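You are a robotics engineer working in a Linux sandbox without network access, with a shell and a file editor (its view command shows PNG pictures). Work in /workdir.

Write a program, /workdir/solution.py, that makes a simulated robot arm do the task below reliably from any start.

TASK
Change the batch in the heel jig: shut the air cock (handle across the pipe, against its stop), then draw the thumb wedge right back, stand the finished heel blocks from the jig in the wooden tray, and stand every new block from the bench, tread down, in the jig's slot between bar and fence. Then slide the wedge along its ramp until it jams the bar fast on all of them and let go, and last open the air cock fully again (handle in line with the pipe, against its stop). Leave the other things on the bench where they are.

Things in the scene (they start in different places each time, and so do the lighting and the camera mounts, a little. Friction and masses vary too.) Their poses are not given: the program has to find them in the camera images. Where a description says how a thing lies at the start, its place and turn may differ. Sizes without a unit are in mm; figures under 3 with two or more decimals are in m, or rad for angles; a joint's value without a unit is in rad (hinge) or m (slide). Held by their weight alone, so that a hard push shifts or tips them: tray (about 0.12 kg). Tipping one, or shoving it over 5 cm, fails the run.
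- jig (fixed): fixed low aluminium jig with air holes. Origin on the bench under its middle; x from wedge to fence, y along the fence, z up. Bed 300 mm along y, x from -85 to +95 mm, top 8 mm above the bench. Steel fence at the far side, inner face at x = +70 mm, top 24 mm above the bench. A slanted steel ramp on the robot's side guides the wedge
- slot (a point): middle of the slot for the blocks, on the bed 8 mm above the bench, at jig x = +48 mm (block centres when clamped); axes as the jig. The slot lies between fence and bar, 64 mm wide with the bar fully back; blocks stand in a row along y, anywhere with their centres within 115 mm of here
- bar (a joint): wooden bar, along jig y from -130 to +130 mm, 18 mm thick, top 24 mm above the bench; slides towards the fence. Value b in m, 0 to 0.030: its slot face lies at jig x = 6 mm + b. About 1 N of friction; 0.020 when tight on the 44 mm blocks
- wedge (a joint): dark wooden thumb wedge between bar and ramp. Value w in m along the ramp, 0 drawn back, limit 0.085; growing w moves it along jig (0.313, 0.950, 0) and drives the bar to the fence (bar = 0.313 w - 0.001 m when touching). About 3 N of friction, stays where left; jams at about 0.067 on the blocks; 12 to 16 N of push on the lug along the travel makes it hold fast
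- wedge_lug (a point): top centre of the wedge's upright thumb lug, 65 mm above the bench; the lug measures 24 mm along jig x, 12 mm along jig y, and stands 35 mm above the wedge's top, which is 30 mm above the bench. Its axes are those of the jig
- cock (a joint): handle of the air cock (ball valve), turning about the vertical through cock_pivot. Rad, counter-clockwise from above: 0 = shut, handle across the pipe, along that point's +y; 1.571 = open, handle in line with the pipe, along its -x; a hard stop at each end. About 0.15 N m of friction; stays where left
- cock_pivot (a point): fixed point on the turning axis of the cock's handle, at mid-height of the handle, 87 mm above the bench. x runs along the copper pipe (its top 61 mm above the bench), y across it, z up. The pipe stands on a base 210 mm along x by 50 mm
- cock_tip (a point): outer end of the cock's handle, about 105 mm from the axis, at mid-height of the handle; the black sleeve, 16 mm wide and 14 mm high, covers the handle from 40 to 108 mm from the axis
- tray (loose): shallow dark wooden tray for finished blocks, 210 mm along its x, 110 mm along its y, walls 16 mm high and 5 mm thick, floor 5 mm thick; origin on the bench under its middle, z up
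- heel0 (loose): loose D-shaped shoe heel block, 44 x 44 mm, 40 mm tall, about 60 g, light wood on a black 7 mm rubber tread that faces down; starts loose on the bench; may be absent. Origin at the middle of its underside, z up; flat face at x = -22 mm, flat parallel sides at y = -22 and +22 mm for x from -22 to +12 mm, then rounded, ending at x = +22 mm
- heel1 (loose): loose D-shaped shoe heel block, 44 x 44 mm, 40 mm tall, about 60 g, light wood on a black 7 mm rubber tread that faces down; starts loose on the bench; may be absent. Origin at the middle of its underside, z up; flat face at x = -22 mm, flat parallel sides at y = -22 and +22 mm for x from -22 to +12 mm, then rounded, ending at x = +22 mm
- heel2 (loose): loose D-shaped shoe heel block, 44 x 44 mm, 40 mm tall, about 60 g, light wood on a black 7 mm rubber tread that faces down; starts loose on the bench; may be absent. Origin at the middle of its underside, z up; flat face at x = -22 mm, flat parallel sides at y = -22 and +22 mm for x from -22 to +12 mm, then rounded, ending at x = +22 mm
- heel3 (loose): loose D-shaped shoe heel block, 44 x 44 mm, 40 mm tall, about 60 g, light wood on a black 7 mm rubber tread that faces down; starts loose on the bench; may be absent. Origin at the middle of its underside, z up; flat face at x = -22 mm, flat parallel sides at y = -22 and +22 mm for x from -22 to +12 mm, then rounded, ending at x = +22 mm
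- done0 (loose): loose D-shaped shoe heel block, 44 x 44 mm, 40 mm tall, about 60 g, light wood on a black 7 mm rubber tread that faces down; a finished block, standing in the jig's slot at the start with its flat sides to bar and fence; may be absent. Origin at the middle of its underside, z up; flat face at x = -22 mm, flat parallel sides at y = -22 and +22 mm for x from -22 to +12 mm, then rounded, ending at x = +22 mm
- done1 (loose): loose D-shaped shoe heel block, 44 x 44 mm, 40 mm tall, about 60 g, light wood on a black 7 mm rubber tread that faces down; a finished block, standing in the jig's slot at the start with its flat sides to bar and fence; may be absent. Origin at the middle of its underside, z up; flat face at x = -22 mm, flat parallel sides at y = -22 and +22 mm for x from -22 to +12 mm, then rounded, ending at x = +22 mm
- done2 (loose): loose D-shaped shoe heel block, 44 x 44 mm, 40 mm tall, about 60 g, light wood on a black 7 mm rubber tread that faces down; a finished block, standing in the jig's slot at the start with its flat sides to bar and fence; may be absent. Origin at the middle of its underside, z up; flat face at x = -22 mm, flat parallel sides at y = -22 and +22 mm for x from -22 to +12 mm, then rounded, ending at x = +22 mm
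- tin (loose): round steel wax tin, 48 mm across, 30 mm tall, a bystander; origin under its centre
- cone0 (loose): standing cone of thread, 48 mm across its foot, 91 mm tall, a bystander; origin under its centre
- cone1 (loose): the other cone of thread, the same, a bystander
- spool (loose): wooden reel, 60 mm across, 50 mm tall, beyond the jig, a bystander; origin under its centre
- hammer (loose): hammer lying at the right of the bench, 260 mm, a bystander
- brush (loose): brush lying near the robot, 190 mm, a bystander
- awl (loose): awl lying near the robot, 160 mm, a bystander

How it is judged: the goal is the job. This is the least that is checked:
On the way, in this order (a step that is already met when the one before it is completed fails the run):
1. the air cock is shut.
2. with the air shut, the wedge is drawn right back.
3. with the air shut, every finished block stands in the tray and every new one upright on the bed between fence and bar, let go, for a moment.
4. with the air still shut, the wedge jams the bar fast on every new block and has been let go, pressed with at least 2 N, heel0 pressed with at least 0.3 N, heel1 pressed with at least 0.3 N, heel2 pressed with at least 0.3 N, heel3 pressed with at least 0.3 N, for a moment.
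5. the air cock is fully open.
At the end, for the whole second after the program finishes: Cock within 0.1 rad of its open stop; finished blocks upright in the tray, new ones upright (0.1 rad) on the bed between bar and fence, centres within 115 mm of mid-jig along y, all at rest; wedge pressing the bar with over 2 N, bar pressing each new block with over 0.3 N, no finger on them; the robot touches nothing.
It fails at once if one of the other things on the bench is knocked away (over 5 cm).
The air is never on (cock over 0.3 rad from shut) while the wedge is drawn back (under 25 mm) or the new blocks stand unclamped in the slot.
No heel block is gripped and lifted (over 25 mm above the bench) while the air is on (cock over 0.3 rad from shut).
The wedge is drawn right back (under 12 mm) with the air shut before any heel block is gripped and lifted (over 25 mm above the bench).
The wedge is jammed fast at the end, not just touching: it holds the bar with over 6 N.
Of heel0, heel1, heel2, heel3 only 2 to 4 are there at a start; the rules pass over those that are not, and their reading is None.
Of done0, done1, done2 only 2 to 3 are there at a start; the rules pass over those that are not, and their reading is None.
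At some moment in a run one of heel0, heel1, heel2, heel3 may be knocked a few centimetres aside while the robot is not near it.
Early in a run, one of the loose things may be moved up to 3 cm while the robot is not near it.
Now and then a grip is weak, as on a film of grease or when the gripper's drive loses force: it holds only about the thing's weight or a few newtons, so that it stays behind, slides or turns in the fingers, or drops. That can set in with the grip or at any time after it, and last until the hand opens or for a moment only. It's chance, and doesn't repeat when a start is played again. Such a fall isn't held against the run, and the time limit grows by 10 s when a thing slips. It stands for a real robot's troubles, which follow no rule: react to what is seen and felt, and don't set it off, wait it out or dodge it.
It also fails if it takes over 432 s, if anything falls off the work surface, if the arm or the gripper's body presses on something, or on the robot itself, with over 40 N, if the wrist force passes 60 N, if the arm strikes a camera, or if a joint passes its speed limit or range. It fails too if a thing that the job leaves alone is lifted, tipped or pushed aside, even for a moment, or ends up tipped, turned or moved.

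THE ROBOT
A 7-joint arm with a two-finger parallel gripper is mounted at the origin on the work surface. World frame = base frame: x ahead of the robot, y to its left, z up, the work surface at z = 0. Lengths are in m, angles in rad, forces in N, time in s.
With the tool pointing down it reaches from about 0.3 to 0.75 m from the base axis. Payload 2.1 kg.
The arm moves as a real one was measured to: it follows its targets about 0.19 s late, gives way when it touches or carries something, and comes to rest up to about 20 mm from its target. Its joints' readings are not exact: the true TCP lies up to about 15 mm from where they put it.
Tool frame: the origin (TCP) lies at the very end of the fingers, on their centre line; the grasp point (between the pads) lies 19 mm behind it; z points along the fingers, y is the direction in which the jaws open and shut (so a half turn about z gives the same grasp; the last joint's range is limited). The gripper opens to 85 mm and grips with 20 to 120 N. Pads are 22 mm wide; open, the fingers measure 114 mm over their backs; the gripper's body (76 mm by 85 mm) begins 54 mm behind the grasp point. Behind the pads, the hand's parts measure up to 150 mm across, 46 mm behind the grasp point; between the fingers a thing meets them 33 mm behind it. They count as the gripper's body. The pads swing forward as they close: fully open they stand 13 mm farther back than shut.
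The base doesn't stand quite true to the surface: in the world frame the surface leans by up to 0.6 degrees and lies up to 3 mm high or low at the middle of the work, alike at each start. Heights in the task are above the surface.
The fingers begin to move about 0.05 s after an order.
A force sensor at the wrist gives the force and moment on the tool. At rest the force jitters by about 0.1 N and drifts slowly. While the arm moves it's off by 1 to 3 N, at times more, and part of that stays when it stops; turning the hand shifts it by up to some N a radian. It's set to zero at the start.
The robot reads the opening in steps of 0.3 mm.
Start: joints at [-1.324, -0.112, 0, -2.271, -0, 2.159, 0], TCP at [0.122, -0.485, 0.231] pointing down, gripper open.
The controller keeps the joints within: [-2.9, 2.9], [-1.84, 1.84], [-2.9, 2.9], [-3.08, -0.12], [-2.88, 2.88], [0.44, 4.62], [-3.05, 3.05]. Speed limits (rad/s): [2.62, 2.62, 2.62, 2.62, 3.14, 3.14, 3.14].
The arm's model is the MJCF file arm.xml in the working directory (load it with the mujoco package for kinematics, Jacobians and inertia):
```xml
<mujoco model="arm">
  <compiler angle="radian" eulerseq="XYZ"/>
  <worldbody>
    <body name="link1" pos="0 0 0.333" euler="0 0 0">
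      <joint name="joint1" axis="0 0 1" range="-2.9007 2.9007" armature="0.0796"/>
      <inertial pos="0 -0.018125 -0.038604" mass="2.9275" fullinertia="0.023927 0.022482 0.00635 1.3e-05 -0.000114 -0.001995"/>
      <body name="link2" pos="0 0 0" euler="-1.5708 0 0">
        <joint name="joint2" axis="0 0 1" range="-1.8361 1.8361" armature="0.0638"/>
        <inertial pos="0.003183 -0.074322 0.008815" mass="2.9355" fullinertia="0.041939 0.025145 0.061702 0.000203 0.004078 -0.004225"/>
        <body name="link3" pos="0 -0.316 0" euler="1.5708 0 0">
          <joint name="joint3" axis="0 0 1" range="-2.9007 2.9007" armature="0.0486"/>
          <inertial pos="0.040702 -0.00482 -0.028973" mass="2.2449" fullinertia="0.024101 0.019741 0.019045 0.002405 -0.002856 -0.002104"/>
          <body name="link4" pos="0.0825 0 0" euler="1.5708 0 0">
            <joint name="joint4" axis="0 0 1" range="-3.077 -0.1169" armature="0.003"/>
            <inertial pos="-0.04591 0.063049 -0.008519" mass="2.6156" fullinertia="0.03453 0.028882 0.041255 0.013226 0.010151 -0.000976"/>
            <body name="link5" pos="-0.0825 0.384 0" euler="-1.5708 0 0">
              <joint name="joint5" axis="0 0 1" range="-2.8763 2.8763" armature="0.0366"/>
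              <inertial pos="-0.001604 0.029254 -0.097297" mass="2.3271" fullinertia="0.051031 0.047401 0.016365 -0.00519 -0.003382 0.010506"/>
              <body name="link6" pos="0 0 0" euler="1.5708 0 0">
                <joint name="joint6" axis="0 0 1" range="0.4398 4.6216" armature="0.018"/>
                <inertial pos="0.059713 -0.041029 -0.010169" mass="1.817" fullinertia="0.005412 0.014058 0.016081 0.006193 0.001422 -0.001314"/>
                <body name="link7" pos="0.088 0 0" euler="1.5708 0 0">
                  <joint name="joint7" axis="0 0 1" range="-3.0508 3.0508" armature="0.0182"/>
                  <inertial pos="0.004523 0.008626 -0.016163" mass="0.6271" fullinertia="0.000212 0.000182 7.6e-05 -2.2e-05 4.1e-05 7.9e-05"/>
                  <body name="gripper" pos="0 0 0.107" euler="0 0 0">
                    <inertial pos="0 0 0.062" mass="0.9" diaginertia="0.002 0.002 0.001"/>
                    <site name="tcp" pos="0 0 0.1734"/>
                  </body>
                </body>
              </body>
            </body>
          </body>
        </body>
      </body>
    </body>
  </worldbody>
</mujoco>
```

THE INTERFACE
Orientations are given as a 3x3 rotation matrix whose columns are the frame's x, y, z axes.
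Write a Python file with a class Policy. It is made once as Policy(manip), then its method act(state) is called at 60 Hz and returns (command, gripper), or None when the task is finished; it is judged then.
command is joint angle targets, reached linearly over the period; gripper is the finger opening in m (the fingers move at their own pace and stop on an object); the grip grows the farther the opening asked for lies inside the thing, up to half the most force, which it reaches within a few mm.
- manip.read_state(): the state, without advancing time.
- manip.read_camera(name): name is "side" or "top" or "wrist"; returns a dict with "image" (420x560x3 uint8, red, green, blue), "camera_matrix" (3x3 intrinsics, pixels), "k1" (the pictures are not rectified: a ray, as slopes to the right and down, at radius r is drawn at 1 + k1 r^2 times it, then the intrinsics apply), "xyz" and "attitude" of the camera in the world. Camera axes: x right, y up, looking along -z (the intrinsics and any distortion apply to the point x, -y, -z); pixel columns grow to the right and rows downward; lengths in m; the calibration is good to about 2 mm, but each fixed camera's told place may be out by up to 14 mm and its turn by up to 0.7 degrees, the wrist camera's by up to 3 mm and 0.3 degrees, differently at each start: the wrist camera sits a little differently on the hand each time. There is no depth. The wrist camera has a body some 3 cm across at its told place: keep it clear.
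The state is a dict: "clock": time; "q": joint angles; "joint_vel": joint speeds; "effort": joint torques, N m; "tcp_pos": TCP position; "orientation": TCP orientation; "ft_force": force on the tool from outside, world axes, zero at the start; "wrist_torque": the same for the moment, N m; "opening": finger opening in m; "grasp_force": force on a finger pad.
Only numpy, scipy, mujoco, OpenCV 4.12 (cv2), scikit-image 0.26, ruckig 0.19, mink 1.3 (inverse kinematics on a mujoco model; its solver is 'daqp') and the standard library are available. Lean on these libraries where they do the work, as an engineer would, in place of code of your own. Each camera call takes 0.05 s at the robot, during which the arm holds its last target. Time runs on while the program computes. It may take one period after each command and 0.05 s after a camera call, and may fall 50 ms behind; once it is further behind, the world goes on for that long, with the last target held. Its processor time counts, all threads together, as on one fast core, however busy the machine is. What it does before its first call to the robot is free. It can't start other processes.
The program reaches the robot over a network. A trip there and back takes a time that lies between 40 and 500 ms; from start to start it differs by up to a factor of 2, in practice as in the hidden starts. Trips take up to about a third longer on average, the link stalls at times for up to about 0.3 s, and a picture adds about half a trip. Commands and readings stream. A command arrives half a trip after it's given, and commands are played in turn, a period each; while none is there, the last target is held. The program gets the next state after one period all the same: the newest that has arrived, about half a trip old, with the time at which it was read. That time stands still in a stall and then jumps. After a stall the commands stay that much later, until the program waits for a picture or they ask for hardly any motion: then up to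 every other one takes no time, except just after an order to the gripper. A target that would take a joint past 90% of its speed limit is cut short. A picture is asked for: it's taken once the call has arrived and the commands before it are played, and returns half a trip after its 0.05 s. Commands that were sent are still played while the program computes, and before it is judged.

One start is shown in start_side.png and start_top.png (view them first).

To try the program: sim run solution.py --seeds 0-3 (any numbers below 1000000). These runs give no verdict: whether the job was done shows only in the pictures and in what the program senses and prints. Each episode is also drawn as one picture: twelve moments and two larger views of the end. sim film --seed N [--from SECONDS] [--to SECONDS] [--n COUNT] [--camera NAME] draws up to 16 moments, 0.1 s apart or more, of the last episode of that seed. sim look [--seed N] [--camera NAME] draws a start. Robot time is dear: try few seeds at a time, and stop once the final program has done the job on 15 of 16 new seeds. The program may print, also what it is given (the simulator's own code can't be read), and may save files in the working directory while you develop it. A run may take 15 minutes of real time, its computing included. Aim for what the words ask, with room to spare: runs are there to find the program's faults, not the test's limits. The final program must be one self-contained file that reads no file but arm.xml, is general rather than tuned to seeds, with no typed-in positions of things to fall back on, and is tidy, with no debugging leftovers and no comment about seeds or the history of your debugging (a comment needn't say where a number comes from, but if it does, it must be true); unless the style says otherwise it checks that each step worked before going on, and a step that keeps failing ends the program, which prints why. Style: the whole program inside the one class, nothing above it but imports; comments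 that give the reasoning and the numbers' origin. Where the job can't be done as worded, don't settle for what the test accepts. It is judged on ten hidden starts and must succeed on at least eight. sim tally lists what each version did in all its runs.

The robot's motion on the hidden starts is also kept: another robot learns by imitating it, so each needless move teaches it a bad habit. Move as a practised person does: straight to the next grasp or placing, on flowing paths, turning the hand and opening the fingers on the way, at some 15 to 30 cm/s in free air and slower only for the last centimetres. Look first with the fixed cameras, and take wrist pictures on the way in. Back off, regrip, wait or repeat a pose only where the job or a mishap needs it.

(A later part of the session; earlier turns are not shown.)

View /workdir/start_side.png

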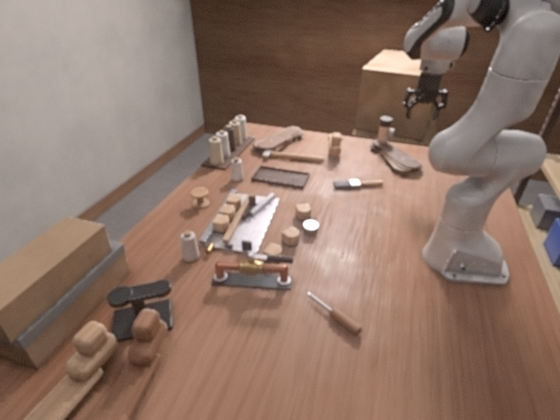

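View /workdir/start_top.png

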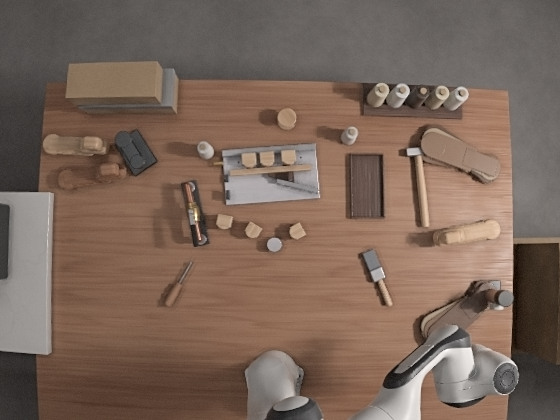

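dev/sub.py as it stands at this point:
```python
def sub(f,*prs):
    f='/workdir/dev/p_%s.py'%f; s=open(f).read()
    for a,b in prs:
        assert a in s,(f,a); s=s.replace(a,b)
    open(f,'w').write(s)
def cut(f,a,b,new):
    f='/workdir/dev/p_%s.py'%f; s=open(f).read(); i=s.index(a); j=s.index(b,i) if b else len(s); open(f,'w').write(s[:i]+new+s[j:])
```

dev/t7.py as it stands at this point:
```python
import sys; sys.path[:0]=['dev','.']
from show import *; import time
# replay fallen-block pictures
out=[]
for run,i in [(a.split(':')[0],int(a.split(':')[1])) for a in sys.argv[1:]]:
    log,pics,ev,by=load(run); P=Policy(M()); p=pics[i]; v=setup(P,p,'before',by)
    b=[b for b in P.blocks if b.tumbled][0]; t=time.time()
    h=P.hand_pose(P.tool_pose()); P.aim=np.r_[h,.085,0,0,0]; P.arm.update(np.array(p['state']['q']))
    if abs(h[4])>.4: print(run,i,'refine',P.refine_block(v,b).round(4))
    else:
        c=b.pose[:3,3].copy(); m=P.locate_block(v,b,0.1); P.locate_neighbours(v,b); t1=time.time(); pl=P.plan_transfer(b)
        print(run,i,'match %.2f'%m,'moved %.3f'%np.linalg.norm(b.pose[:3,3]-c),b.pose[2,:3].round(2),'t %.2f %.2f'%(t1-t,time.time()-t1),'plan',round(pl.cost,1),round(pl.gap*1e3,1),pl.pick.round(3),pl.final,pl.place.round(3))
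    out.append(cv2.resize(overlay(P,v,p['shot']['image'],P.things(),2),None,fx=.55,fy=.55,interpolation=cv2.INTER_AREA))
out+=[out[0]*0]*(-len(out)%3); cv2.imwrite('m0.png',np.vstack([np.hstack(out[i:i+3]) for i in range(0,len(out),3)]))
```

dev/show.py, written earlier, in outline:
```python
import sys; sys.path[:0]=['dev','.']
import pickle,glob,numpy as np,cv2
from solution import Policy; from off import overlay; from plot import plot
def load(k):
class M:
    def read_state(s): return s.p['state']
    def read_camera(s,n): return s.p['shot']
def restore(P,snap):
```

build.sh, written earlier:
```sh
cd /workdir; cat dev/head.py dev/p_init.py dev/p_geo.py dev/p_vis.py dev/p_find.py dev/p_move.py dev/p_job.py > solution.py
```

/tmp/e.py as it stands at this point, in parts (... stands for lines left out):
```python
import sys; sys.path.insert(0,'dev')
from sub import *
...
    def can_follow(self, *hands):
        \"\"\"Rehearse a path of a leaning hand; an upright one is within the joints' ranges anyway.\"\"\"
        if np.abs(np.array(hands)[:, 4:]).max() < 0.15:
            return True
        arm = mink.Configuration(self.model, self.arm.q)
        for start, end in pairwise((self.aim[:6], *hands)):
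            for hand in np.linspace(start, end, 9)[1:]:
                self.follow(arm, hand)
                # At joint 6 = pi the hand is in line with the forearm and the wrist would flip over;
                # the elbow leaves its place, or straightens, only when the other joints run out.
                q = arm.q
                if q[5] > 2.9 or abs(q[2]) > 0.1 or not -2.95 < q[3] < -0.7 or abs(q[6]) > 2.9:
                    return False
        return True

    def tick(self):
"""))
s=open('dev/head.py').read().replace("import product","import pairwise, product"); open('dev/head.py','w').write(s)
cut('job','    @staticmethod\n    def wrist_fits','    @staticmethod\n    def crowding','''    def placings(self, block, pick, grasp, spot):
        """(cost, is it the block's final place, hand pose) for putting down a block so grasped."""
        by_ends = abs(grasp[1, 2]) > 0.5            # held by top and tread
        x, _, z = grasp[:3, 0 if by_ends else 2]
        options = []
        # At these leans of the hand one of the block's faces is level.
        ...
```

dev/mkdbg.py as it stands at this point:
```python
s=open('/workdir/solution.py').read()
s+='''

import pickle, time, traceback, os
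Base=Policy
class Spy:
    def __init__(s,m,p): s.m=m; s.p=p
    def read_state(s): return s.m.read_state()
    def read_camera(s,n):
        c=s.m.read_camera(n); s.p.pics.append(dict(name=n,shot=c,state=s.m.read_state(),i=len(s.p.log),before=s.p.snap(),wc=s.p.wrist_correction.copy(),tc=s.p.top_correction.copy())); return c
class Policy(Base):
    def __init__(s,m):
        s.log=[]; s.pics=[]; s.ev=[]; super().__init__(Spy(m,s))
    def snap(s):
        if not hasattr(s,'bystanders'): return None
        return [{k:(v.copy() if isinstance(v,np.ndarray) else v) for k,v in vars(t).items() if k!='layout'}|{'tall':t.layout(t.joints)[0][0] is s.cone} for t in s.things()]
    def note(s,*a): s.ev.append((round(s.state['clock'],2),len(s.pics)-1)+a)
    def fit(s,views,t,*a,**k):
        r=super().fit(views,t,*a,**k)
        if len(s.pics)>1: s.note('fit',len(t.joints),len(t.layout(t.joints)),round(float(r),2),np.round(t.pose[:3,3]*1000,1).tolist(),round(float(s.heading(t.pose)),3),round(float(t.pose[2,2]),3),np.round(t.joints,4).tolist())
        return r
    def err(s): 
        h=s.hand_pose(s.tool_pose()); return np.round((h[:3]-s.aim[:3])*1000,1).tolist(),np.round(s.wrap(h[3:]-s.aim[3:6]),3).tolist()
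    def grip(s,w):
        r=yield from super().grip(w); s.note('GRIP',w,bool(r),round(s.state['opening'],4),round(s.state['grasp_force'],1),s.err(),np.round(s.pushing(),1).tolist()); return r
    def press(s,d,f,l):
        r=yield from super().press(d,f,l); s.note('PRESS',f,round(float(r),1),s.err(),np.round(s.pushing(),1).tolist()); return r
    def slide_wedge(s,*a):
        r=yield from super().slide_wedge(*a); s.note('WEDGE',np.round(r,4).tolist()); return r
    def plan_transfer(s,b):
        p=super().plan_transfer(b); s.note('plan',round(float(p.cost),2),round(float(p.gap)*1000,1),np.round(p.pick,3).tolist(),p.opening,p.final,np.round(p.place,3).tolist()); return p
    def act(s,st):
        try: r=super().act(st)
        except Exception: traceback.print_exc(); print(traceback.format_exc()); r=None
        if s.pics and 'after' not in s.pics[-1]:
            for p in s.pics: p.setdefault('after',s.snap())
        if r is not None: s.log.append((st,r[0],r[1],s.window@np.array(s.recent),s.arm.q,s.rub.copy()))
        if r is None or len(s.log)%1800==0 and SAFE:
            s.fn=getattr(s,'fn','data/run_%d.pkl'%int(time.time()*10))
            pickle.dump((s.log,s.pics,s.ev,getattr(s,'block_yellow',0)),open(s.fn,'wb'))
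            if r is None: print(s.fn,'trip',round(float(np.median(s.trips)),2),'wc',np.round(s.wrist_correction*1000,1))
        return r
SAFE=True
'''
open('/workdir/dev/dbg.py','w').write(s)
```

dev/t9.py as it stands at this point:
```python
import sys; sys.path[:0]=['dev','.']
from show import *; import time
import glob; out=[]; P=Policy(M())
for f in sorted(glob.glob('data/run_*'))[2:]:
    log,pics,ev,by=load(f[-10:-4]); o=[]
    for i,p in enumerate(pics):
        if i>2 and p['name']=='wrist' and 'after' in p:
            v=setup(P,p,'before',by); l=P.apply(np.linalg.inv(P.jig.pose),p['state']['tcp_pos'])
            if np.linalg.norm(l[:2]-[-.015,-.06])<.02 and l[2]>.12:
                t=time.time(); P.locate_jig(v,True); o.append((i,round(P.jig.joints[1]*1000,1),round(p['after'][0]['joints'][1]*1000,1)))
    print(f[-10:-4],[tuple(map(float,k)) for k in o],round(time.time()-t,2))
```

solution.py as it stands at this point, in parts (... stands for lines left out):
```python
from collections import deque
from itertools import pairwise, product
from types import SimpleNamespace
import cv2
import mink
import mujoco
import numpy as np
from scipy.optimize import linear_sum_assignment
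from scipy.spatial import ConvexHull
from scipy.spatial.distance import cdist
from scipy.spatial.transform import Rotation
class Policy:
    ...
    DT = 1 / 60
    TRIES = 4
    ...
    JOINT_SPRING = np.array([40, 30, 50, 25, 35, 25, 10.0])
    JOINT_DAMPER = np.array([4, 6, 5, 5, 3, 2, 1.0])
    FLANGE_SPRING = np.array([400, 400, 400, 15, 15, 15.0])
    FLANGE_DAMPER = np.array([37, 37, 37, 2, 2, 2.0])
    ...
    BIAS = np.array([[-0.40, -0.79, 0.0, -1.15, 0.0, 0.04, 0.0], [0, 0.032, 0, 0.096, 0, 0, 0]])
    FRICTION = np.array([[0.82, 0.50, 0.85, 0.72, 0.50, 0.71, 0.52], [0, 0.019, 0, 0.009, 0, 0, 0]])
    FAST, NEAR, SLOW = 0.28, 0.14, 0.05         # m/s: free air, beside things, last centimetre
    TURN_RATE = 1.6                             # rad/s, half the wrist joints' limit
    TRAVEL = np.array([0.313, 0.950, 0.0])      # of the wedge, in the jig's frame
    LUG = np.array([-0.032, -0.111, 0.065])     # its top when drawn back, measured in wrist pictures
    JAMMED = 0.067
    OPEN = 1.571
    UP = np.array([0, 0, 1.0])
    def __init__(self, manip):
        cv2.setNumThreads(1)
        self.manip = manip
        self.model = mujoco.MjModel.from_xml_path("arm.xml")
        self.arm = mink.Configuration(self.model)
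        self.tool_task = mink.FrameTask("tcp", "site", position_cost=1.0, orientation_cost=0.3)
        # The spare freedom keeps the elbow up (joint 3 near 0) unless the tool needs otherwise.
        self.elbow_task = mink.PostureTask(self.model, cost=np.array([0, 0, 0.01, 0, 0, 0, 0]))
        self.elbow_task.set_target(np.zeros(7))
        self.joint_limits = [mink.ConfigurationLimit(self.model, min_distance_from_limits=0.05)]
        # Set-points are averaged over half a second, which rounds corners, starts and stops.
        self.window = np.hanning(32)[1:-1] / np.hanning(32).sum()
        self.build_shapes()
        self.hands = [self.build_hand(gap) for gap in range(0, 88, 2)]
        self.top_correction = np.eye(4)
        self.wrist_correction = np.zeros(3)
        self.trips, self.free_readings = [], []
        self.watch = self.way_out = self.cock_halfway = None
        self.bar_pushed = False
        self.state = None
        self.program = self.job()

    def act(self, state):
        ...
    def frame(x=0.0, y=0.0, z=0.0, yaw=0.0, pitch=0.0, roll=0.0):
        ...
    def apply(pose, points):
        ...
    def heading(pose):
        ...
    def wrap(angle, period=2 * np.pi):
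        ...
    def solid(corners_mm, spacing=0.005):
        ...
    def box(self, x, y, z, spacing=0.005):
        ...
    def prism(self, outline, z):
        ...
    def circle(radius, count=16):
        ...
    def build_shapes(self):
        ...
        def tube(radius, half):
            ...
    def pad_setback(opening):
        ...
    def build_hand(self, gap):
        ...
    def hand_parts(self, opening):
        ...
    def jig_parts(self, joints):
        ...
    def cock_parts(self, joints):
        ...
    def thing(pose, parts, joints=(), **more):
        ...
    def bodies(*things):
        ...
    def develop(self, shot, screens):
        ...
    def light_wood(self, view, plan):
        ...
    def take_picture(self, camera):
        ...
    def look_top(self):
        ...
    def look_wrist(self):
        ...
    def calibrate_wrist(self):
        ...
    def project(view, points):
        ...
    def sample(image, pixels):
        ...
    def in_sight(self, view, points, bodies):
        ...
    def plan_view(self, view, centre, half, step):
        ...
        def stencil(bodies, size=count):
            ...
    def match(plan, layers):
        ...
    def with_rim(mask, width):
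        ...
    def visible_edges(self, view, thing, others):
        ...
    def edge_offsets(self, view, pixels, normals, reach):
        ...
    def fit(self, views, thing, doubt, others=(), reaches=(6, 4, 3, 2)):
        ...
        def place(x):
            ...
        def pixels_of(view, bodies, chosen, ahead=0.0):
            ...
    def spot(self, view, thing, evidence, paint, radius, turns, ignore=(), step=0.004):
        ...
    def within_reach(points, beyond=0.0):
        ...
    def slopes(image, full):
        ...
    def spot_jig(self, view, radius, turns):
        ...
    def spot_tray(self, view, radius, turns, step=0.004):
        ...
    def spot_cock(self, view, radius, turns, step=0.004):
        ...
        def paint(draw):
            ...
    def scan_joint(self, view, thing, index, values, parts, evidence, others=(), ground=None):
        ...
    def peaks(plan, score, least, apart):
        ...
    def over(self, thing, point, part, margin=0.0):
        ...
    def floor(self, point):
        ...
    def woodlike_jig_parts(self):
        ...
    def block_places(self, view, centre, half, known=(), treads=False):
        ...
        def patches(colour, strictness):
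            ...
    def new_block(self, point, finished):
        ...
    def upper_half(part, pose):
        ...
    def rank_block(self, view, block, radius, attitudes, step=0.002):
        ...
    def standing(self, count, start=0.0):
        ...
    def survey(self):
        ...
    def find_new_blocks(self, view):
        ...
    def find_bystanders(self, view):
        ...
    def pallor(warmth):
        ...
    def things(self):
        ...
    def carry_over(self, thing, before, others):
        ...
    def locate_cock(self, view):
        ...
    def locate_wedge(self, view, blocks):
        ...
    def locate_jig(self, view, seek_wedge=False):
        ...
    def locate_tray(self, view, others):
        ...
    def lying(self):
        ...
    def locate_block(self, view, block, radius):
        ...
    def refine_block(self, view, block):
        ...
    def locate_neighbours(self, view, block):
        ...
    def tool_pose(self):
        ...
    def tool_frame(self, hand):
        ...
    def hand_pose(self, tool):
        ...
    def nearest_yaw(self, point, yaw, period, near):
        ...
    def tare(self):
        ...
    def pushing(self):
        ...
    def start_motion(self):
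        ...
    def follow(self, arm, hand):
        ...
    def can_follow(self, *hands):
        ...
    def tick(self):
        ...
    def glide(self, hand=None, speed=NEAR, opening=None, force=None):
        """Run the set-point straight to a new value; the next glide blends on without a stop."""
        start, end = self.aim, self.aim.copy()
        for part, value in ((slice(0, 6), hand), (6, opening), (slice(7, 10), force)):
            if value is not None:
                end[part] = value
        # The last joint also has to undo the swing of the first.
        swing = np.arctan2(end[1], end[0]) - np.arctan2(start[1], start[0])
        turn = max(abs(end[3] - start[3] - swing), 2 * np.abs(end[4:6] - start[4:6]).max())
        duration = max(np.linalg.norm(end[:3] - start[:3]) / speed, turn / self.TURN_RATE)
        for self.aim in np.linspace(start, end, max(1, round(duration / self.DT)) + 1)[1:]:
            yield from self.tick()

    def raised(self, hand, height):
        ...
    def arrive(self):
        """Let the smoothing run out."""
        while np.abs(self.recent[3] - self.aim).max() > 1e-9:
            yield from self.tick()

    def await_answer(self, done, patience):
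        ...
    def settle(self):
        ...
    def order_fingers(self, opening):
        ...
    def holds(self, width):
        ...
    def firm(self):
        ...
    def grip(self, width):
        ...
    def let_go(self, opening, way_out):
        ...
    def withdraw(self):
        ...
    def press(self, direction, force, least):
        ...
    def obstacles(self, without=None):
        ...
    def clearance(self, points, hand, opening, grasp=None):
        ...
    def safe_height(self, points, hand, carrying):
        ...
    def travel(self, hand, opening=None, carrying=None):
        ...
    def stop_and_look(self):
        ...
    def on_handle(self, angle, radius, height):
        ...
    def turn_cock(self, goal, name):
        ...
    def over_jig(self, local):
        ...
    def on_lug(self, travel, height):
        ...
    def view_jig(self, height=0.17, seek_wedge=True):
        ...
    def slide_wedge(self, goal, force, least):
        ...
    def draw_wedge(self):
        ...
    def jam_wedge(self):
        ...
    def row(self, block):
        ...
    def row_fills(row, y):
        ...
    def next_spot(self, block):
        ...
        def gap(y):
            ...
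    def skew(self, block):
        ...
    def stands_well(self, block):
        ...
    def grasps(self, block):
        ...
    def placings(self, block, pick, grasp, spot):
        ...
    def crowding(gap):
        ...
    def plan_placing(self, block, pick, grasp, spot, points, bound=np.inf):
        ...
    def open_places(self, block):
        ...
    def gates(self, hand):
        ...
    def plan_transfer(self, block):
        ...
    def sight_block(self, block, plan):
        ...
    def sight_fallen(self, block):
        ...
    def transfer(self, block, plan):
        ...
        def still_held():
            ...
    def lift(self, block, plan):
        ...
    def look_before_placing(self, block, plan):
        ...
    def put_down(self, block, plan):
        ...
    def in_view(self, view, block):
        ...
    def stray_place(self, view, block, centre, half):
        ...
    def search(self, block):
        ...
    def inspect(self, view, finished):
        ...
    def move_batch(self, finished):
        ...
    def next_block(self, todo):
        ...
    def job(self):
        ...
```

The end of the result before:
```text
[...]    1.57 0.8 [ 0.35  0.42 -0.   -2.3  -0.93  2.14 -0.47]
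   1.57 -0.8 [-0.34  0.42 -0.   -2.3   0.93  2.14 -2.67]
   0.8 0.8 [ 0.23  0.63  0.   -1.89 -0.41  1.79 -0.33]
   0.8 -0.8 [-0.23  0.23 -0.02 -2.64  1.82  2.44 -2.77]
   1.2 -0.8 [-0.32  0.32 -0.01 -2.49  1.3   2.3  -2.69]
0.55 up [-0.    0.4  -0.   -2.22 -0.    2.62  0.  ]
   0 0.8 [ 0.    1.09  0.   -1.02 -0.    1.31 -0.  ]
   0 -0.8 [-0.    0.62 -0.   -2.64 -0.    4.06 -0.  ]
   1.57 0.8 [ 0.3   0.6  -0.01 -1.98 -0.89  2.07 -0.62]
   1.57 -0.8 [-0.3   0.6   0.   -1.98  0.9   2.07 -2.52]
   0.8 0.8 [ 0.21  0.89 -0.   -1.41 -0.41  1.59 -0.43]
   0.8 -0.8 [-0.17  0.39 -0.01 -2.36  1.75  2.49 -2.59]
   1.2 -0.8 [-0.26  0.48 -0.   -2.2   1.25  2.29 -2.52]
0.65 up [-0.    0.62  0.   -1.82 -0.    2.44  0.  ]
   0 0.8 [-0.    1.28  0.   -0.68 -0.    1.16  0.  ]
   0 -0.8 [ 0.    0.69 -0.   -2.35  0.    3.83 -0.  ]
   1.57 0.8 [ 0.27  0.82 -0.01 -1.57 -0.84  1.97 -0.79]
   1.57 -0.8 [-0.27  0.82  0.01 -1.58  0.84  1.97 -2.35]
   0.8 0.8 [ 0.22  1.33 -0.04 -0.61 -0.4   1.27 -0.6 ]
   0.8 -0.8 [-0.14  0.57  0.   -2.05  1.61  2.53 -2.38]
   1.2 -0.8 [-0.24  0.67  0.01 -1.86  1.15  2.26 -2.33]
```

```bash
cd /workdir && cat > /tmp/e.py <<'E'
import sys; sys.path.insert(0,'dev')
from sub import *
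sub('init',("""        # The spare freedom keeps the elbow up (joint 3 near 0) unless the tool needs otherwise.
        self.elbow_task = mink.PostureTask(self.model, cost=np.array([0, 0, 0.01, 0, 0, 0, 0]))
""","""        # The spare freedom keeps the elbow up (joint 3) and the forearm unrolled (joint 5); without
        # the latter the wrist flips over when a leaning hand comes in line with the forearm.
        self.elbow_task = mink.PostureTask(self.model, cost=np.array([0, 0, 0.01, 0, 0.01, 0, 0]))
"""))
cut('move','        arm = mink.Configuration(self.model, self.arm.q)','    def tick','''        arm = mink.Configuration(self.model, self.arm.q)
        low, high = self.model.jnt_range.T
        for start, end in pairwise((self.aim[:6], *hands)):
            for hand in np.linspace(start, end, 2 + int(self.duration(start, end, self.FAST) / 0.1))[1:]:
                before = arm.q
                self.follow(arm, hand)
                # No joint near its limit or over 2.2 rad/s, the elbow bent and up, the wrist unflipped.
                q = arm.q
                if (np.minimum(q - low, high - q).min() < 0.1 or np.abs(q - before).max() > 0.22
                        or q[3] > -0.7 or abs(q[2]) > 1.0 or abs(q[4]) > 1.5):
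                    return False
        return True

    def duration(self, start, end, speed):
        # The last joint also has to undo the swing of the first, and a lean takes several joints.
        swing = np.arctan2(end[1], end[0]) - np.arctan2(start[1], start[0])
        turn = abs(end[3] - start[3] - swing) + 2 * np.abs(end[4:6] - start[4:6]).max()
        return max(np.linalg.norm(end[:3] - start[:3]) / speed, turn / self.TURN_RATE)

''')
cut('move','        # The last joint also has to undo the swing of the first.\n        swing','            yield from self.tick()','''        steps = max(1, round(self.duration(start, end, speed) / self.DT))
        for self.aim in np.linspace(start, end, steps + 1)[1:]:
''')
E
python /tmp/e.py && sh dev/build.sh
python dev/t7.py 249357:5 249357:6 249417:10 249417:12 254013:10 254013:11 254013:13 254081:9 254081:10 254081:11 254084:11 254084:18 254084:19 254084:21 258069:18 258069:19 258088:15 258119:6 258119:7 258119:9 258239:5 258239:7
python - <<'E'
import sys; sys.path[:0]=['dev','.']
from show import *; import mink
np.set_printoptions(precision=2,suppress=True,linewidth=200)
P=Policy(M())
def go(r,yaw,pitch):
    arm=mink.Configuration(P.model,np.array([0,0,0,-2.4,0,2.4,0.]))
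    a=np.array([r,0,.1,0,0,0]); [P.follow(arm,a) for _ in range(5)]
    P.arm.update(arm.q); P.aim=a; e=np.array([r,0,.02,yaw,pitch,0]); ok=P.can_follow(e)
    for h in np.linspace(a,e,20): P.follow(arm,h)
    q=arm.q; err=np.linalg.norm(arm.get_transform_frame_to_world('tcp','site').translation()-e[:3])
    for h in np.linspace(e,a,20): P.follow(arm,h)
    return ok,q,round(err*1e3,2),arm.q
for r in (.35,.45,.55,.65):
    print(r,'up',go(r,0,0))
    for yaw,pitch in ((0,.8),(0,-.8),(0.2,-.4),(1.57,.8),(1.57,-.8),(.8,-.8)): print('  ',yaw,pitch,*go(r,yaw,pitch))
E
```

```text
249357 5 match 0.99 moved 0.105 [ 0.05 -1.   -0.05] t 0.40 0.36 plan 29.5 7.4 [ 0.513 -0.204  0.021 -2.516  0.     0.053] False [ 0.303 -0.169  0.019 -0.508 -0.046  0.   ]
249357 6 match 1.17 moved 0.002 [ 0.05 -1.   -0.02] t 0.47 0.42 plan 29.0 9.4 [ 0.513 -0.205  0.021 -2.528  0.     0.019] False [ 0.303 -0.17   0.019 -0.511 -0.05   0.   ]
249417 10 match 1.28 moved 0.027 [-0.94 -0.33 -0.02] t 0.41 0.33 plan 38.4 15.7 [ 0.63  -0.021  0.029 -0.079  0.    -0.335] False [ 0.421  0.12   0.019 -1.292 -0.019  0.   ]
249417 12 match 1.25 moved 0.002 [0.04 1.   0.03] t 0.42 0.14 plan 16.0 22.9 [ 0.428  0.057  0.018 -0.044  0.799  0.053] False [ 0.42   0.063  0.03   1.707 -0.744  0.   ]
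254013 10 match 1.21 moved 0.055 [-1.   -0.01  0.01] t 0.40 0.18 plan 34.0 28.2 [ 0.588  0.14   0.018 -1.051 -0.8    0.016] False [0.513 0.177 0.021 0.332 0.781 0.   ]
254013 11 match 1.14 moved 0.002 [1.   0.01 0.04] t 0.43 0.18 plan 29.3 14.1 [ 0.588  0.142  0.02   0.538  0.    -0.008] False [0.518 0.177 0.02  1.901 0.038 0.   ]
254013 13 match 1.10 moved 0.003 [1.   0.06 0.02] t 0.41 0.17 plan 29.0 39.6 [ 0.597  0.208  0.022  0.499  0.    -0.056] False [0.597 0.208 0.02  1.906 0.021 0.   ]
254081 9 match 1.10 moved 0.012 [ 0.01  1.   -0.05] t 0.49 0.43 plan 28.2 7.6 [ 0.528 -0.262  0.017 -1.677  0.    -0.011] False [ 0.353 -0.157  0.019 -1.99   0.054  0.   ]
254081 10 match 1.24 moved 0.008 [-0.03  1.   -0.01] t 0.45 0.41 plan 28.5 6.3 [ 0.529 -0.26   0.019 -1.668  0.     0.027] False [ 0.599 -0.225  0.019 -1.93   0.007  0.   ]
254081 11 match 0.93 moved 0.097 [ 0.02 -1.    0.01] t 0.44 0.23 plan 28.1 53.9 [ 0.285 -0.145  0.016 -1.764  0.     0.019] False [ 0.355 -0.145  0.019 -1.959 -0.014  0.   ]
254084 11 match 0.94 moved 0.067 [-0.01 -0.03 -1.  ] t 0.28 0.28 plan 42.0 17.8 [ 0.446 -0.186  0.017  0.568  0.8   -0.044] False [ 0.414 -0.147  0.02   1.224 -0.759  0.   ]
254084 18 match 0.87 moved 0.011 [ 0.16 -0.97  0.19] t 0.43 0.45 plan 11.1 2.2 [ 0.564  0.043  0.037 -1.434  0.787 -0.225] True [ 0.631  0.013  0.036 -1.641 -0.576  0.   ]
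254084 19 match 0.88 moved 0.017 [ 0.23 -0.96  0.17] t 0.44 0.42 plan 12.5 1.2 [ 0.562  0.043  0.038 -1.525  0.773 -0.326] True [ 0.631  0.013  0.036 -1.641 -0.597  0.   ]
254084 21 match 1.01 moved 0.008 [ 0.99 -0.14  0.08] t 0.44 0.47 plan 20.2 1.8 [ 0.566  0.044  0.027 -1.096  0.79   0.201] False [ 0.424  0.151  0.031 -1.217 -0.692  0.   ]
258069 18 match 0.79 moved 0.074 [ 1.   -0.01  0.  ] t 0.43 0.18 plan 14.6 23.0 [ 0.496  0.183  0.015 -0.371  0.8    0.02 ] False [ 0.491  0.215  0.03  -1.147 -0.769  0.   ]
258069 19 match 1.08 moved 0.005 [-0.01 -1.    0.02] t 0.45 0.17 plan 15.8 25.7 [ 0.494  0.182  0.018 -0.431  0.8    0.021] False [ 0.489  0.215  0.03  -1.147 -0.748  0.   ]
258088 15 match 1.20 moved 0.007 [-0.13 -0.09 -0.99] t 0.26 0.27 plan 38.1 3.1 [ 0.478 -0.114  0.024 -1.489  0.792  0.183] False [ 0.407 -0.154  0.02  -1.928 -0.679  0.   ]
258119 6 match 1.25 moved 0.059 [-0.07 -0.98  0.16] t 0.51 0.35 plan 29.1 8.9 [ 0.415  0.346  0.019 -1.698  0.    -0.159] False [0.415 0.171 0.019 0.391 0.072 0.   ]
258119 7 match 1.32 moved 0.016 [-0.99  0.12 -0.07] t 0.48 0.37 plan 32.9 7.7 [ 0.422  0.344  0.023 -1.71  -0.797  0.1  ] False [0.384 0.171 0.021 0.418 0.893 0.   ]
258119 9 match 1.19 moved 0.003 [-0.99  0.1   0.02] t 0.50 0.14 plan 14.3 13.6 [ 0.43   0.157  0.019 -1.098  0.795  0.141] False [ 0.429  0.194  0.031 -1.134 -0.752  0.   ]
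258239 5 match 1.19 moved 0.051 [-0.87 -0.49 -0.01] t 0.46 0.35 plan 29.7 9.7 [ 5.590e-01 -1.000e-03  2.300e-02 -1.271e+00 -3.000e-01  1.400e-02] False [0.486 0.035 0.023 0.071 0.755 0.   ]
258239 7 match 1.21 moved 0.004 [-0.86 -0.5  -0.02] t 0.48 0.33 plan 29.5 10.9 [ 0.559 -0.     0.025 -1.253 -0.3    0.019] False [0.486 0.036 0.022 0.074 0.744 0.   ]
0.35 up (True, array([-0.  , -0.  ,  0.  , -2.88, -0.  ,  2.88,  0.  ]), np.float64(0.0), array([-0.  , -0.3 ,  0.  , -2.87, -0.  ,  2.57, -0.  ]))
   0 0.8 True [ 0.    0.51 -0.   -2.11 -0.    1.82 -0.  ] 0.0 [-0.   -0.3   0.   -2.87 -0.    2.57  0.  ]
   0 -0.8 False [-2.09 -1.11  2.35 -3.03 -0.13  4.57  0.91] 22.38 [-1.93 -1.33  1.48 -2.48 -1.79  4.57  1.88]
   0.2 -0.4 False [ 1.8  -0.64 -1.74 -3.03  0.9   3.82 -1.2 ] 1.04 [-0.   -0.3   0.   -2.87  0.    2.57 -0.  ]
   1.57 0.8 True [ 0.61  0.26 -0.18 -2.59 -0.89  2.22 -0.36] 0.25 [-0.01 -0.3   0.01 -2.87  0.    2.57 -0.  ]
   1.57 -0.8 False [ 1.36 -0.76 -2.   -2.66 -0.07  2.51 -2.09] 1.03 [-0.01 -0.3   0.01 -2.87  0.01  2.57 -0.  ]
   0.8 -0.8 False [ 1.14 -0.97 -1.83 -3.03  0.65  3.36 -2.27] 0.84 [-0.01 -0.3   0.01 -2.87  0.    2.57 -0.  ]
0.45 up (True, array([ 0.  ,  0.2 , -0.  , -2.56, -0.  ,  2.76,  0.  ]), np.float64(0.0), array([-0.  , -0.02,  0.  , -2.56, -0.  ,  2.54,  0.  ]))
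   0 0.8 True [ 0.    0.74 -0.   -1.68 -0.    1.62 -0.  ] 0.0 [-0.   -0.02 -0.   -2.56 -0.    2.54  0.  ]
   0 -0.8 True [-0.    0.63  0.   -2.89 -0.    4.32 -0.  ] 0.0 [-0.   -0.02  0.   -2.56 -0.    2.54  0.  ]
   0.2 -0.4 False [-0.37  0.24  0.25 -2.84 -0.22  3.46 -0.11] 0.2 [-0.   -0.02  0.   -2.56 -0.    2.54  0.  ]
   1.57 0.8 True [ 0.67  0.44 -0.32 -2.32 -0.8   2.23 -0.55] 0.19 [ 0.   -0.02 -0.   -2.56 -0.    2.54  0.  ]
   1.57 -0.8 False [-0.63  0.43  0.28 -2.32  0.82  2.22 -2.6 ] 0.23 [-0.   -0.02  0.   -2.56  0.    2.54 -0.  ]
   0.8 -0.8 False [-0.3   0.23  0.05 -2.63  1.81  2.46 -2.76] 0.73 [-0.   -0.02  0.   -2.56 -0.    2.54  0.  ]
0.55 up (True, array([ 0.  ,  0.4 , -0.  , -2.22, -0.  ,  2.62,  0.  ]), np.float64(0.0), array([ 0.  ,  0.23, -0.  , -2.22, -0.  ,  2.44,  0.  ]))
   0 0.8 True [ 0.    1.09 -0.   -1.02 -0.    1.31 -0.  ] 0.02 [ 0.    0.23 -0.   -2.22 -0.    2.44  0.  ]
   0 -0.8 True [-0.    0.62 -0.   -2.64 -0.    4.06 -0.  ] 0.0 [-0.    0.23 -0.   -2.22 -0.    2.44  0.  ]
   0.2 -0.4 True [-0.33  0.38  0.28 -2.53 -0.03  3.29 -0.25] 0.09 [ 0.    0.23 -0.   -2.22  0.    2.44 -0.  ]
   1.57 0.8 True [ 0.68  0.64 -0.41 -2.   -0.65  2.21 -0.76] 0.16 [ 0.01  0.23 -0.01 -2.22  0.    2.44 -0.  ]
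   1.57 -0.8 True [-0.75  0.66  0.48 -2.01  0.6   2.23 -2.35] 0.13 [ 0.01  0.23 -0.01 -2.22  0.    2.44 -0.  ]
   0.8 -0.8 False [-1.39  0.97  1.   -2.52 -0.25  3.26 -1.25] 0.26 [ 0.    0.23 -0.   -2.22  0.    2.44 -0.  ]
0.65 up (True, array([ 0.  ,  0.62, -0.  , -1.82, -0.  ,  2.44, -0.  ]), np.float64(0.0), array([ 0.  ,  0.49, -0.  , -1.81, -0.  ,  2.3 ,  0.  ]))
   0 0.8 False [-0.    1.28  0.   -0.68 -0.    1.16  0.  ] 75.99 [ 0.    0.49 -0.   -1.81 -0.    2.3   0.  ]
   0 -0.8 True [ 0.    0.69 -0.   -2.35  0.    3.83 -0.  ] 0.0 [ 0.    0.49 -0.   -1.81 -0.    2.3   0.  ]
   0.2 -0.4 True [-0.21  0.54  0.19 -2.19  0.05  3.11 -0.31] 0.03 [ 0.    0.49 -0.   -1.81  0.    2.3  -0.  ]
   1.57 0.8 True [ 0.61  0.88 -0.43 -1.6  -0.52  2.11 -0.95] 0.13 [ 0.01  0.49 -0.01 -1.81  0.01  2.3  -0.  ]
   1.57 -0.8 True [-0.66  0.9   0.49 -1.61  0.45  2.13 -2.16] 0.11 [ 0.01  0.49 -0.01 -1.81  0.01  2.3  -0.  ]
   0.8 -0.8 True [-1.16  1.03  0.97 -2.2  -0.09  3.14 -1.3 ] 0.15 [ 0.    0.49 -0.   -1.81  0.    2.3  -0.  ]
```

```bash
cd /workdir && sed -i 's/len(s.log)%1800==0/len(s.log)%900==0/' dev/mkdbg.py && sh dev/build.sh && sim run dev/drop.py --seeds 13,14,15,17
```

```text
seed 13: ran (110.22 s, 6.28 s of it while the program computed)
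  peaks (forces smoothed over 0.04 s; joint_speed as a share of its limit): {'wrist_N': 14.58, 'joint_speed': 0.54}
  printed:
    INJECT 29.8 [0.523 0.379 0.039]
    A block slipped out of the fingers; looking for it.
    INJECT 55.2 [ 0.567 -0.088  0.112]
    A block slipped out of the fingers; looking for it.
    INJECT 63.9 [ 0.438 -0.204  0.018]
    A block slipped out of the fingers; looking for it.
    Batch changed in 109 s.
    data/run_17992263969.pkl trip 0.36 wc [-0.4  1.2  2.2]
seed 14: ran (106.86 s, 6.39 s of it while the program computed)
  peaks (forces smoothed over 0.04 s; joint_speed as a share of its limit): {'wrist_N': 15.41, 'joint_speed': 0.65}
  printed:
    INJECT 28.1 [0.5   0.421 0.055]
    A block slipped out of the fingers; looking for it.
    INJECT 49.0 [0.322 0.139 0.02 ]
    A block slipped out of the fingers; looking for it.
    INJECT 64.8 [0.611 0.033 0.036]
    A block slipped out of the fingers; looking for it.
    Batch changed in 105 s.
    data/run_17992263958.pkl trip 0.23 wc [-1.5  0.5  1.2]
seed 15: ran (138.57 s, 8.42 s of it while the program computed)
  peaks (forces smoothed over 0.04 s; joint_speed as a share of its limit): {'wrist_N': 14.12, 'joint_speed': 0.57}
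  printed:
    INJECT 31.2 [0.533 0.362 0.097]
    A block slipped out of the fingers; looking for it.
    INJECT 42.9 [0.506 0.304 0.094]
    A block slipped out of the fingers; looking for it.
    INJECT 52.9 [0.499 0.336 0.092]
    A block slipped out of the fingers; looking for it.
    A block slipped out of the fingers; looking for it.
    Batch changed in 137 s.
    data/run_17992263989.pkl trip 0.38 wc [0. 0. 0.]
seed 17: ran (122.11 s, 7.11 s of it while the program computed)
  peaks (forces smoothed over 0.04 s; joint_speed as a share of its limit): {'wrist_N': 16.38, 'joint_speed': 0.52}
  printed:
    INJECT 19.0 [ 0.686 -0.069  0.098]
    A block slipped out of the fingers; looking for it.
    INJECT 52.0 [0.709 0.014 0.095]
    A block slipped out of the fingers; looking for it.
    INJECT 68.6 [ 0.554 -0.142  0.113]
    A block slipped out of the fingers; looking for it.
    Batch changed in 120 s.
    data/run_17992263971.pkl trip 0.36 wc [ 1.6 -0.8  3. ]
seed 13 drawn, picture: /workdir/pics/film_25_13.png
seed 14 drawn, picture: /workdir/pics/film_25_14.png
seed 15 drawn, picture: /workdir/pics/film_25_15.png
seed 17 drawn, picture: /workdir/pics/film_25_17.png
4 run
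```

```bash
cd /workdir && cat > dev/ends.py <<'E'
import sys,cv2,numpy as np,glob,os
out=[]
for s in sys.argv[1:]:
    f=max(glob.glob(f'pics/film_*_{s}.png'),key=os.path.getmtime); im=cv2.imread(f)
    top=cv2.resize(im[675+110:675+340,600+120:600+500],None,fx=1.75,fy=1.75,interpolation=cv2.INTER_CUBIC)
    w=cv2.resize(im[675:1125,140:470],(295,top.shape[0])); o=np.hstack([top,w]); cv2.putText(o,s,(5,30),0,1,(0,255,255),2); out.append(o)
out+=[out[0]*0]*(len(out)%2); cv2.imwrite('m2.png',np.vstack([np.hstack(out[i:i+2]) for i in range(0,len(out),2)]))
E
python dev/ends.py 13 14 15 17; python - <<'E'
import sys; sys.path[:0]=['dev','.']
from show import *; import glob
P=Policy(M()); out=[]
for f in sorted(glob.glob('data/run_*'))[2:]:
    log,pics,ev,by=load(f[-10:-4]); e=ev[0]; print(f[-10:-4],e[5],np.round(pics[2]['wc']*1000,1))
for r in ('263989','263958','258069','263971'):
    log,pics,ev,by=load(r); p=pics[1]; P.manip.p=p; P.state=p['state']; P.wrist_correction=np.zeros(3)
    v=P.look_wrist(); v.screens=[]; inner=500*p['state']['opening']
    pads = [P.box((-10.5, 10.5), (s * inner, s * (inner + 6.5)), (-45, -13), 0.002) for s in (-1, 1)]
    t=P.thing(P.tool_pose(),pads); s=P.fit([v], t, [0.003] * 3 + [1e-5] * 3, reaches=(12, 10, 8, 6, 4, 3, 2)); print(s,-(np.linalg.inv(P.tool_pose())@t.pose)[:3,3]*1000)
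    out.append(overlay(P,v,p['shot']['image'],[t],3)[640:1060,300:1400])
cv2.imwrite('m0.png',np.vstack(out))
E
```

View /workdir/m2.png

View /workdir/m0.png

```text
241112 0.54 [-1.7  0.7  1.7]
244807 0.57 [-0.2  0.7  3. ]
244829 0.58 [-1.3  0.1  0.3]
244835 0.52 [-0.2  0.9  1.6]
244863 0.59 [ 0.  -0.6  2.1]
247729 0.6 [-0.1 -0.6  2.1]
247740 0.58 [-1.2  0.1  0.3]
249357 0.54 [ 0.8 -0.5  2.8]
249417 0.57 [-2.4  0.3  0.5]
252149 0.58 [ 0.  -0.6  2. ]
254013 0.54 [-1.5  0.5  1. ]
254081 0.53 [ 0.8 -0.5  2.7]
254084 0.54 [-0.4  1.2  2.2]
258069 0.46 [-1.7 -0.8  2.5]
258088 0.55 [-0.4  1.2  2.3]
258119 0.55 [-1.5  0.5  1.1]
258239 0.36 [0. 0. 0.]
263958 0.55 [-1.5  0.5  1.2]
263969 0.56 [-0.4  1.2  2.2]
263971 0.56 [ 1.6 -0.8  3. ]
263989 0.36 [0. 0. 0.]
0.36452405882635336 [-2.73902639  0.01771615 -3.97356527]
0.5488409759027177 [-1.46497203  0.45557547  1.16826247]
0.46446825570330535 [-1.67739613 -0.76138284  2.48954981]
0.56385412435422 [ 1.57985904 -0.80701221  2.96691368]
```

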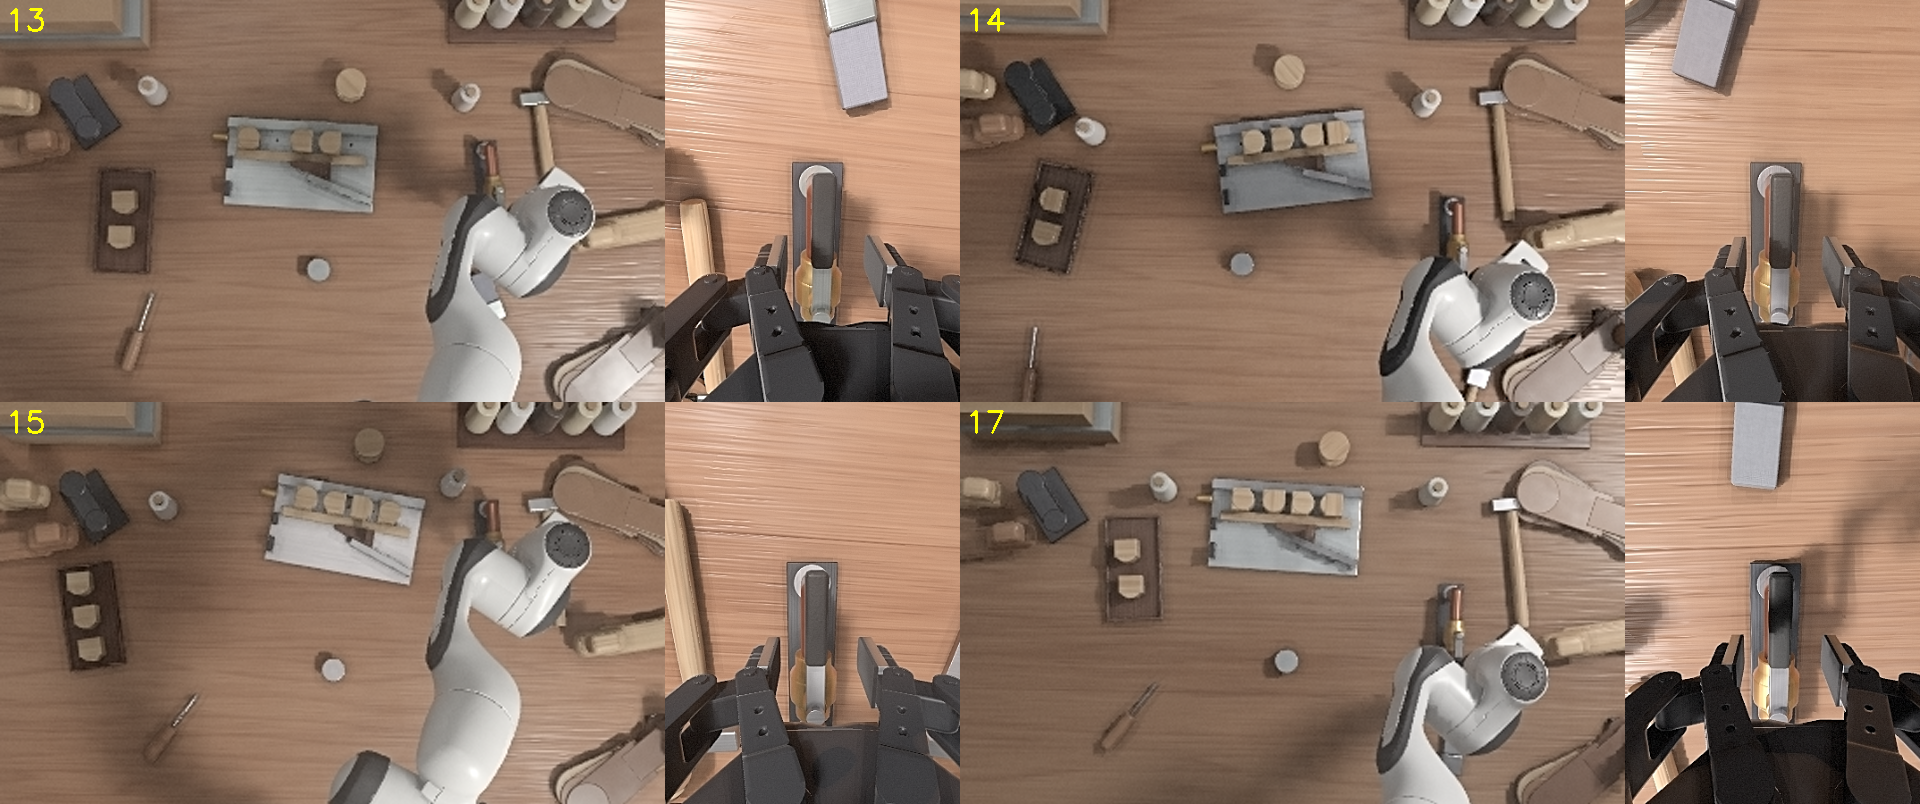

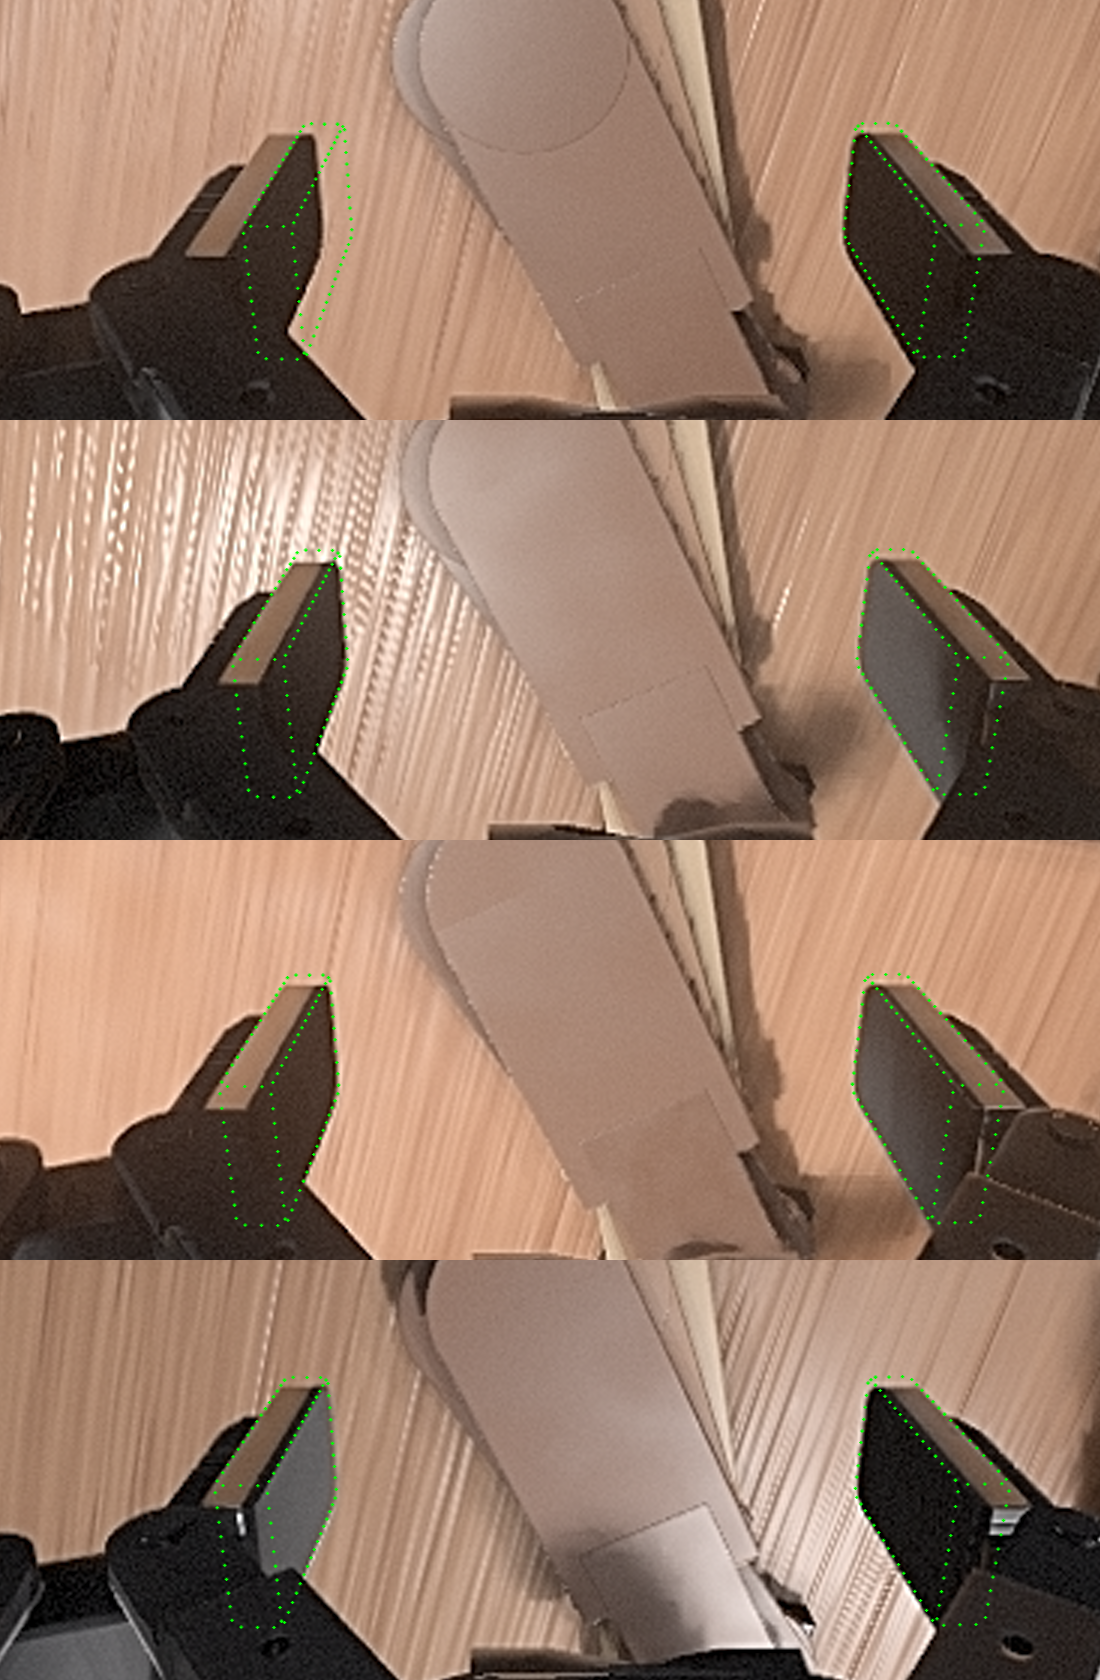

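```bash
cd /workdir && python - <<'E'
import sys; sys.path[:0]=['dev','.']
from show import *; import glob
P=Policy(M())
for r in ('263969','263958','263989','263971'):
    log,pics,ev,by=load(r); v=setup(P,pics[-2],'after',by)
    print(r,[(np.round(P.apply(np.linalg.inv(P.jig.pose),b.pose[:3,3])*1000).tolist(),bool(P.in_view(v,b))) for b in P.blocks if not b.finished])
# visibility from candidate poses
log,pics,ev,by=load('263971'); p=pics[3]; v=setup(P,p,'after',by); T=P.tool_pose()
for x,y,z in ((-.015,-.06,.17),(-.015,-.06,.13),(-.005,-.03,.17),(-.005,-.02,.17),(0,-.02,.15),(0,-.01,.13),(0,-.01,.15)):
    N=P.tool_frame(P.over_jig([x,y,z])); D=N@np.linalg.inv(T); w=setup(P,p,'after',by); w.pose=D@w.pose; w.screens=[(a,D@b) for a,b in w.screens]
    vis=lambda pose,part:round(float(P.in_sight(w,P.apply(pose,part.points),[]).mean()),1)
    print(x,y,z,[vis(P.jig.pose@P.frame(.043,k/1000,.028),P.lid) for k in (-135,-115,-85,85,115,135)],'lug',[vis(P.jig.pose@P.frame(*P.TRAVEL*k),P.lug) for k in (0,.067)])
E
```

```text
263969 [([47.0, 0.0, 28.0], True), ([47.0, -56.0, 29.0], True), ([48.0, 105.0, 28.0], False)]
263958 [([48.0, 74.0, 28.0], True), ([48.0, -41.0, 28.0], True), ([48.0, 17.0, 28.0], True), ([47.0, -93.0, 29.0], True)]
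263989 [([48.0, 30.0, 28.0], True), ([47.0, -82.0, 28.0], True), ([47.0, -27.0, 28.0], True), ([46.0, 87.0, 28.0], True)]
263971 [([44.0, -93.0, 28.0], True), ([47.0, -37.0, 29.0], True), ([47.0, 82.0, 29.0], True), ([47.0, 21.0, 29.0], True)]
-0.015 -0.06 0.17 [0.7, 0.7, 1.0, 0.7, 0.4, 0.0] lug [1.0, 1.0]
-0.015 -0.06 0.13 [0.6, 0.5, 0.8, 0.6, 0.0, 0.0] lug [1.0, 1.0]
-0.005 -0.03 0.17 [1.0, 0.9, 0.9, 1.0, 0.7, 0.5] lug [1.0, 1.0]
-0.005 -0.02 0.17 [1.0, 1.0, 0.9, 1.0, 1.0, 0.6] lug [1.0, 1.0]
0 -0.02 0.15 [1.0, 1.0, 0.9, 1.0, 0.8, 0.5] lug [1.0, 1.0]
0 -0.01 0.13 [0.5, 0.7, 0.8, 1.0, 1.0, 0.5] lug [0.9, 1.0]
0 -0.01 0.15 [0.7, 1.0, 0.9, 1.0, 1.0, 0.7] lug [1.0, 1.0]
```

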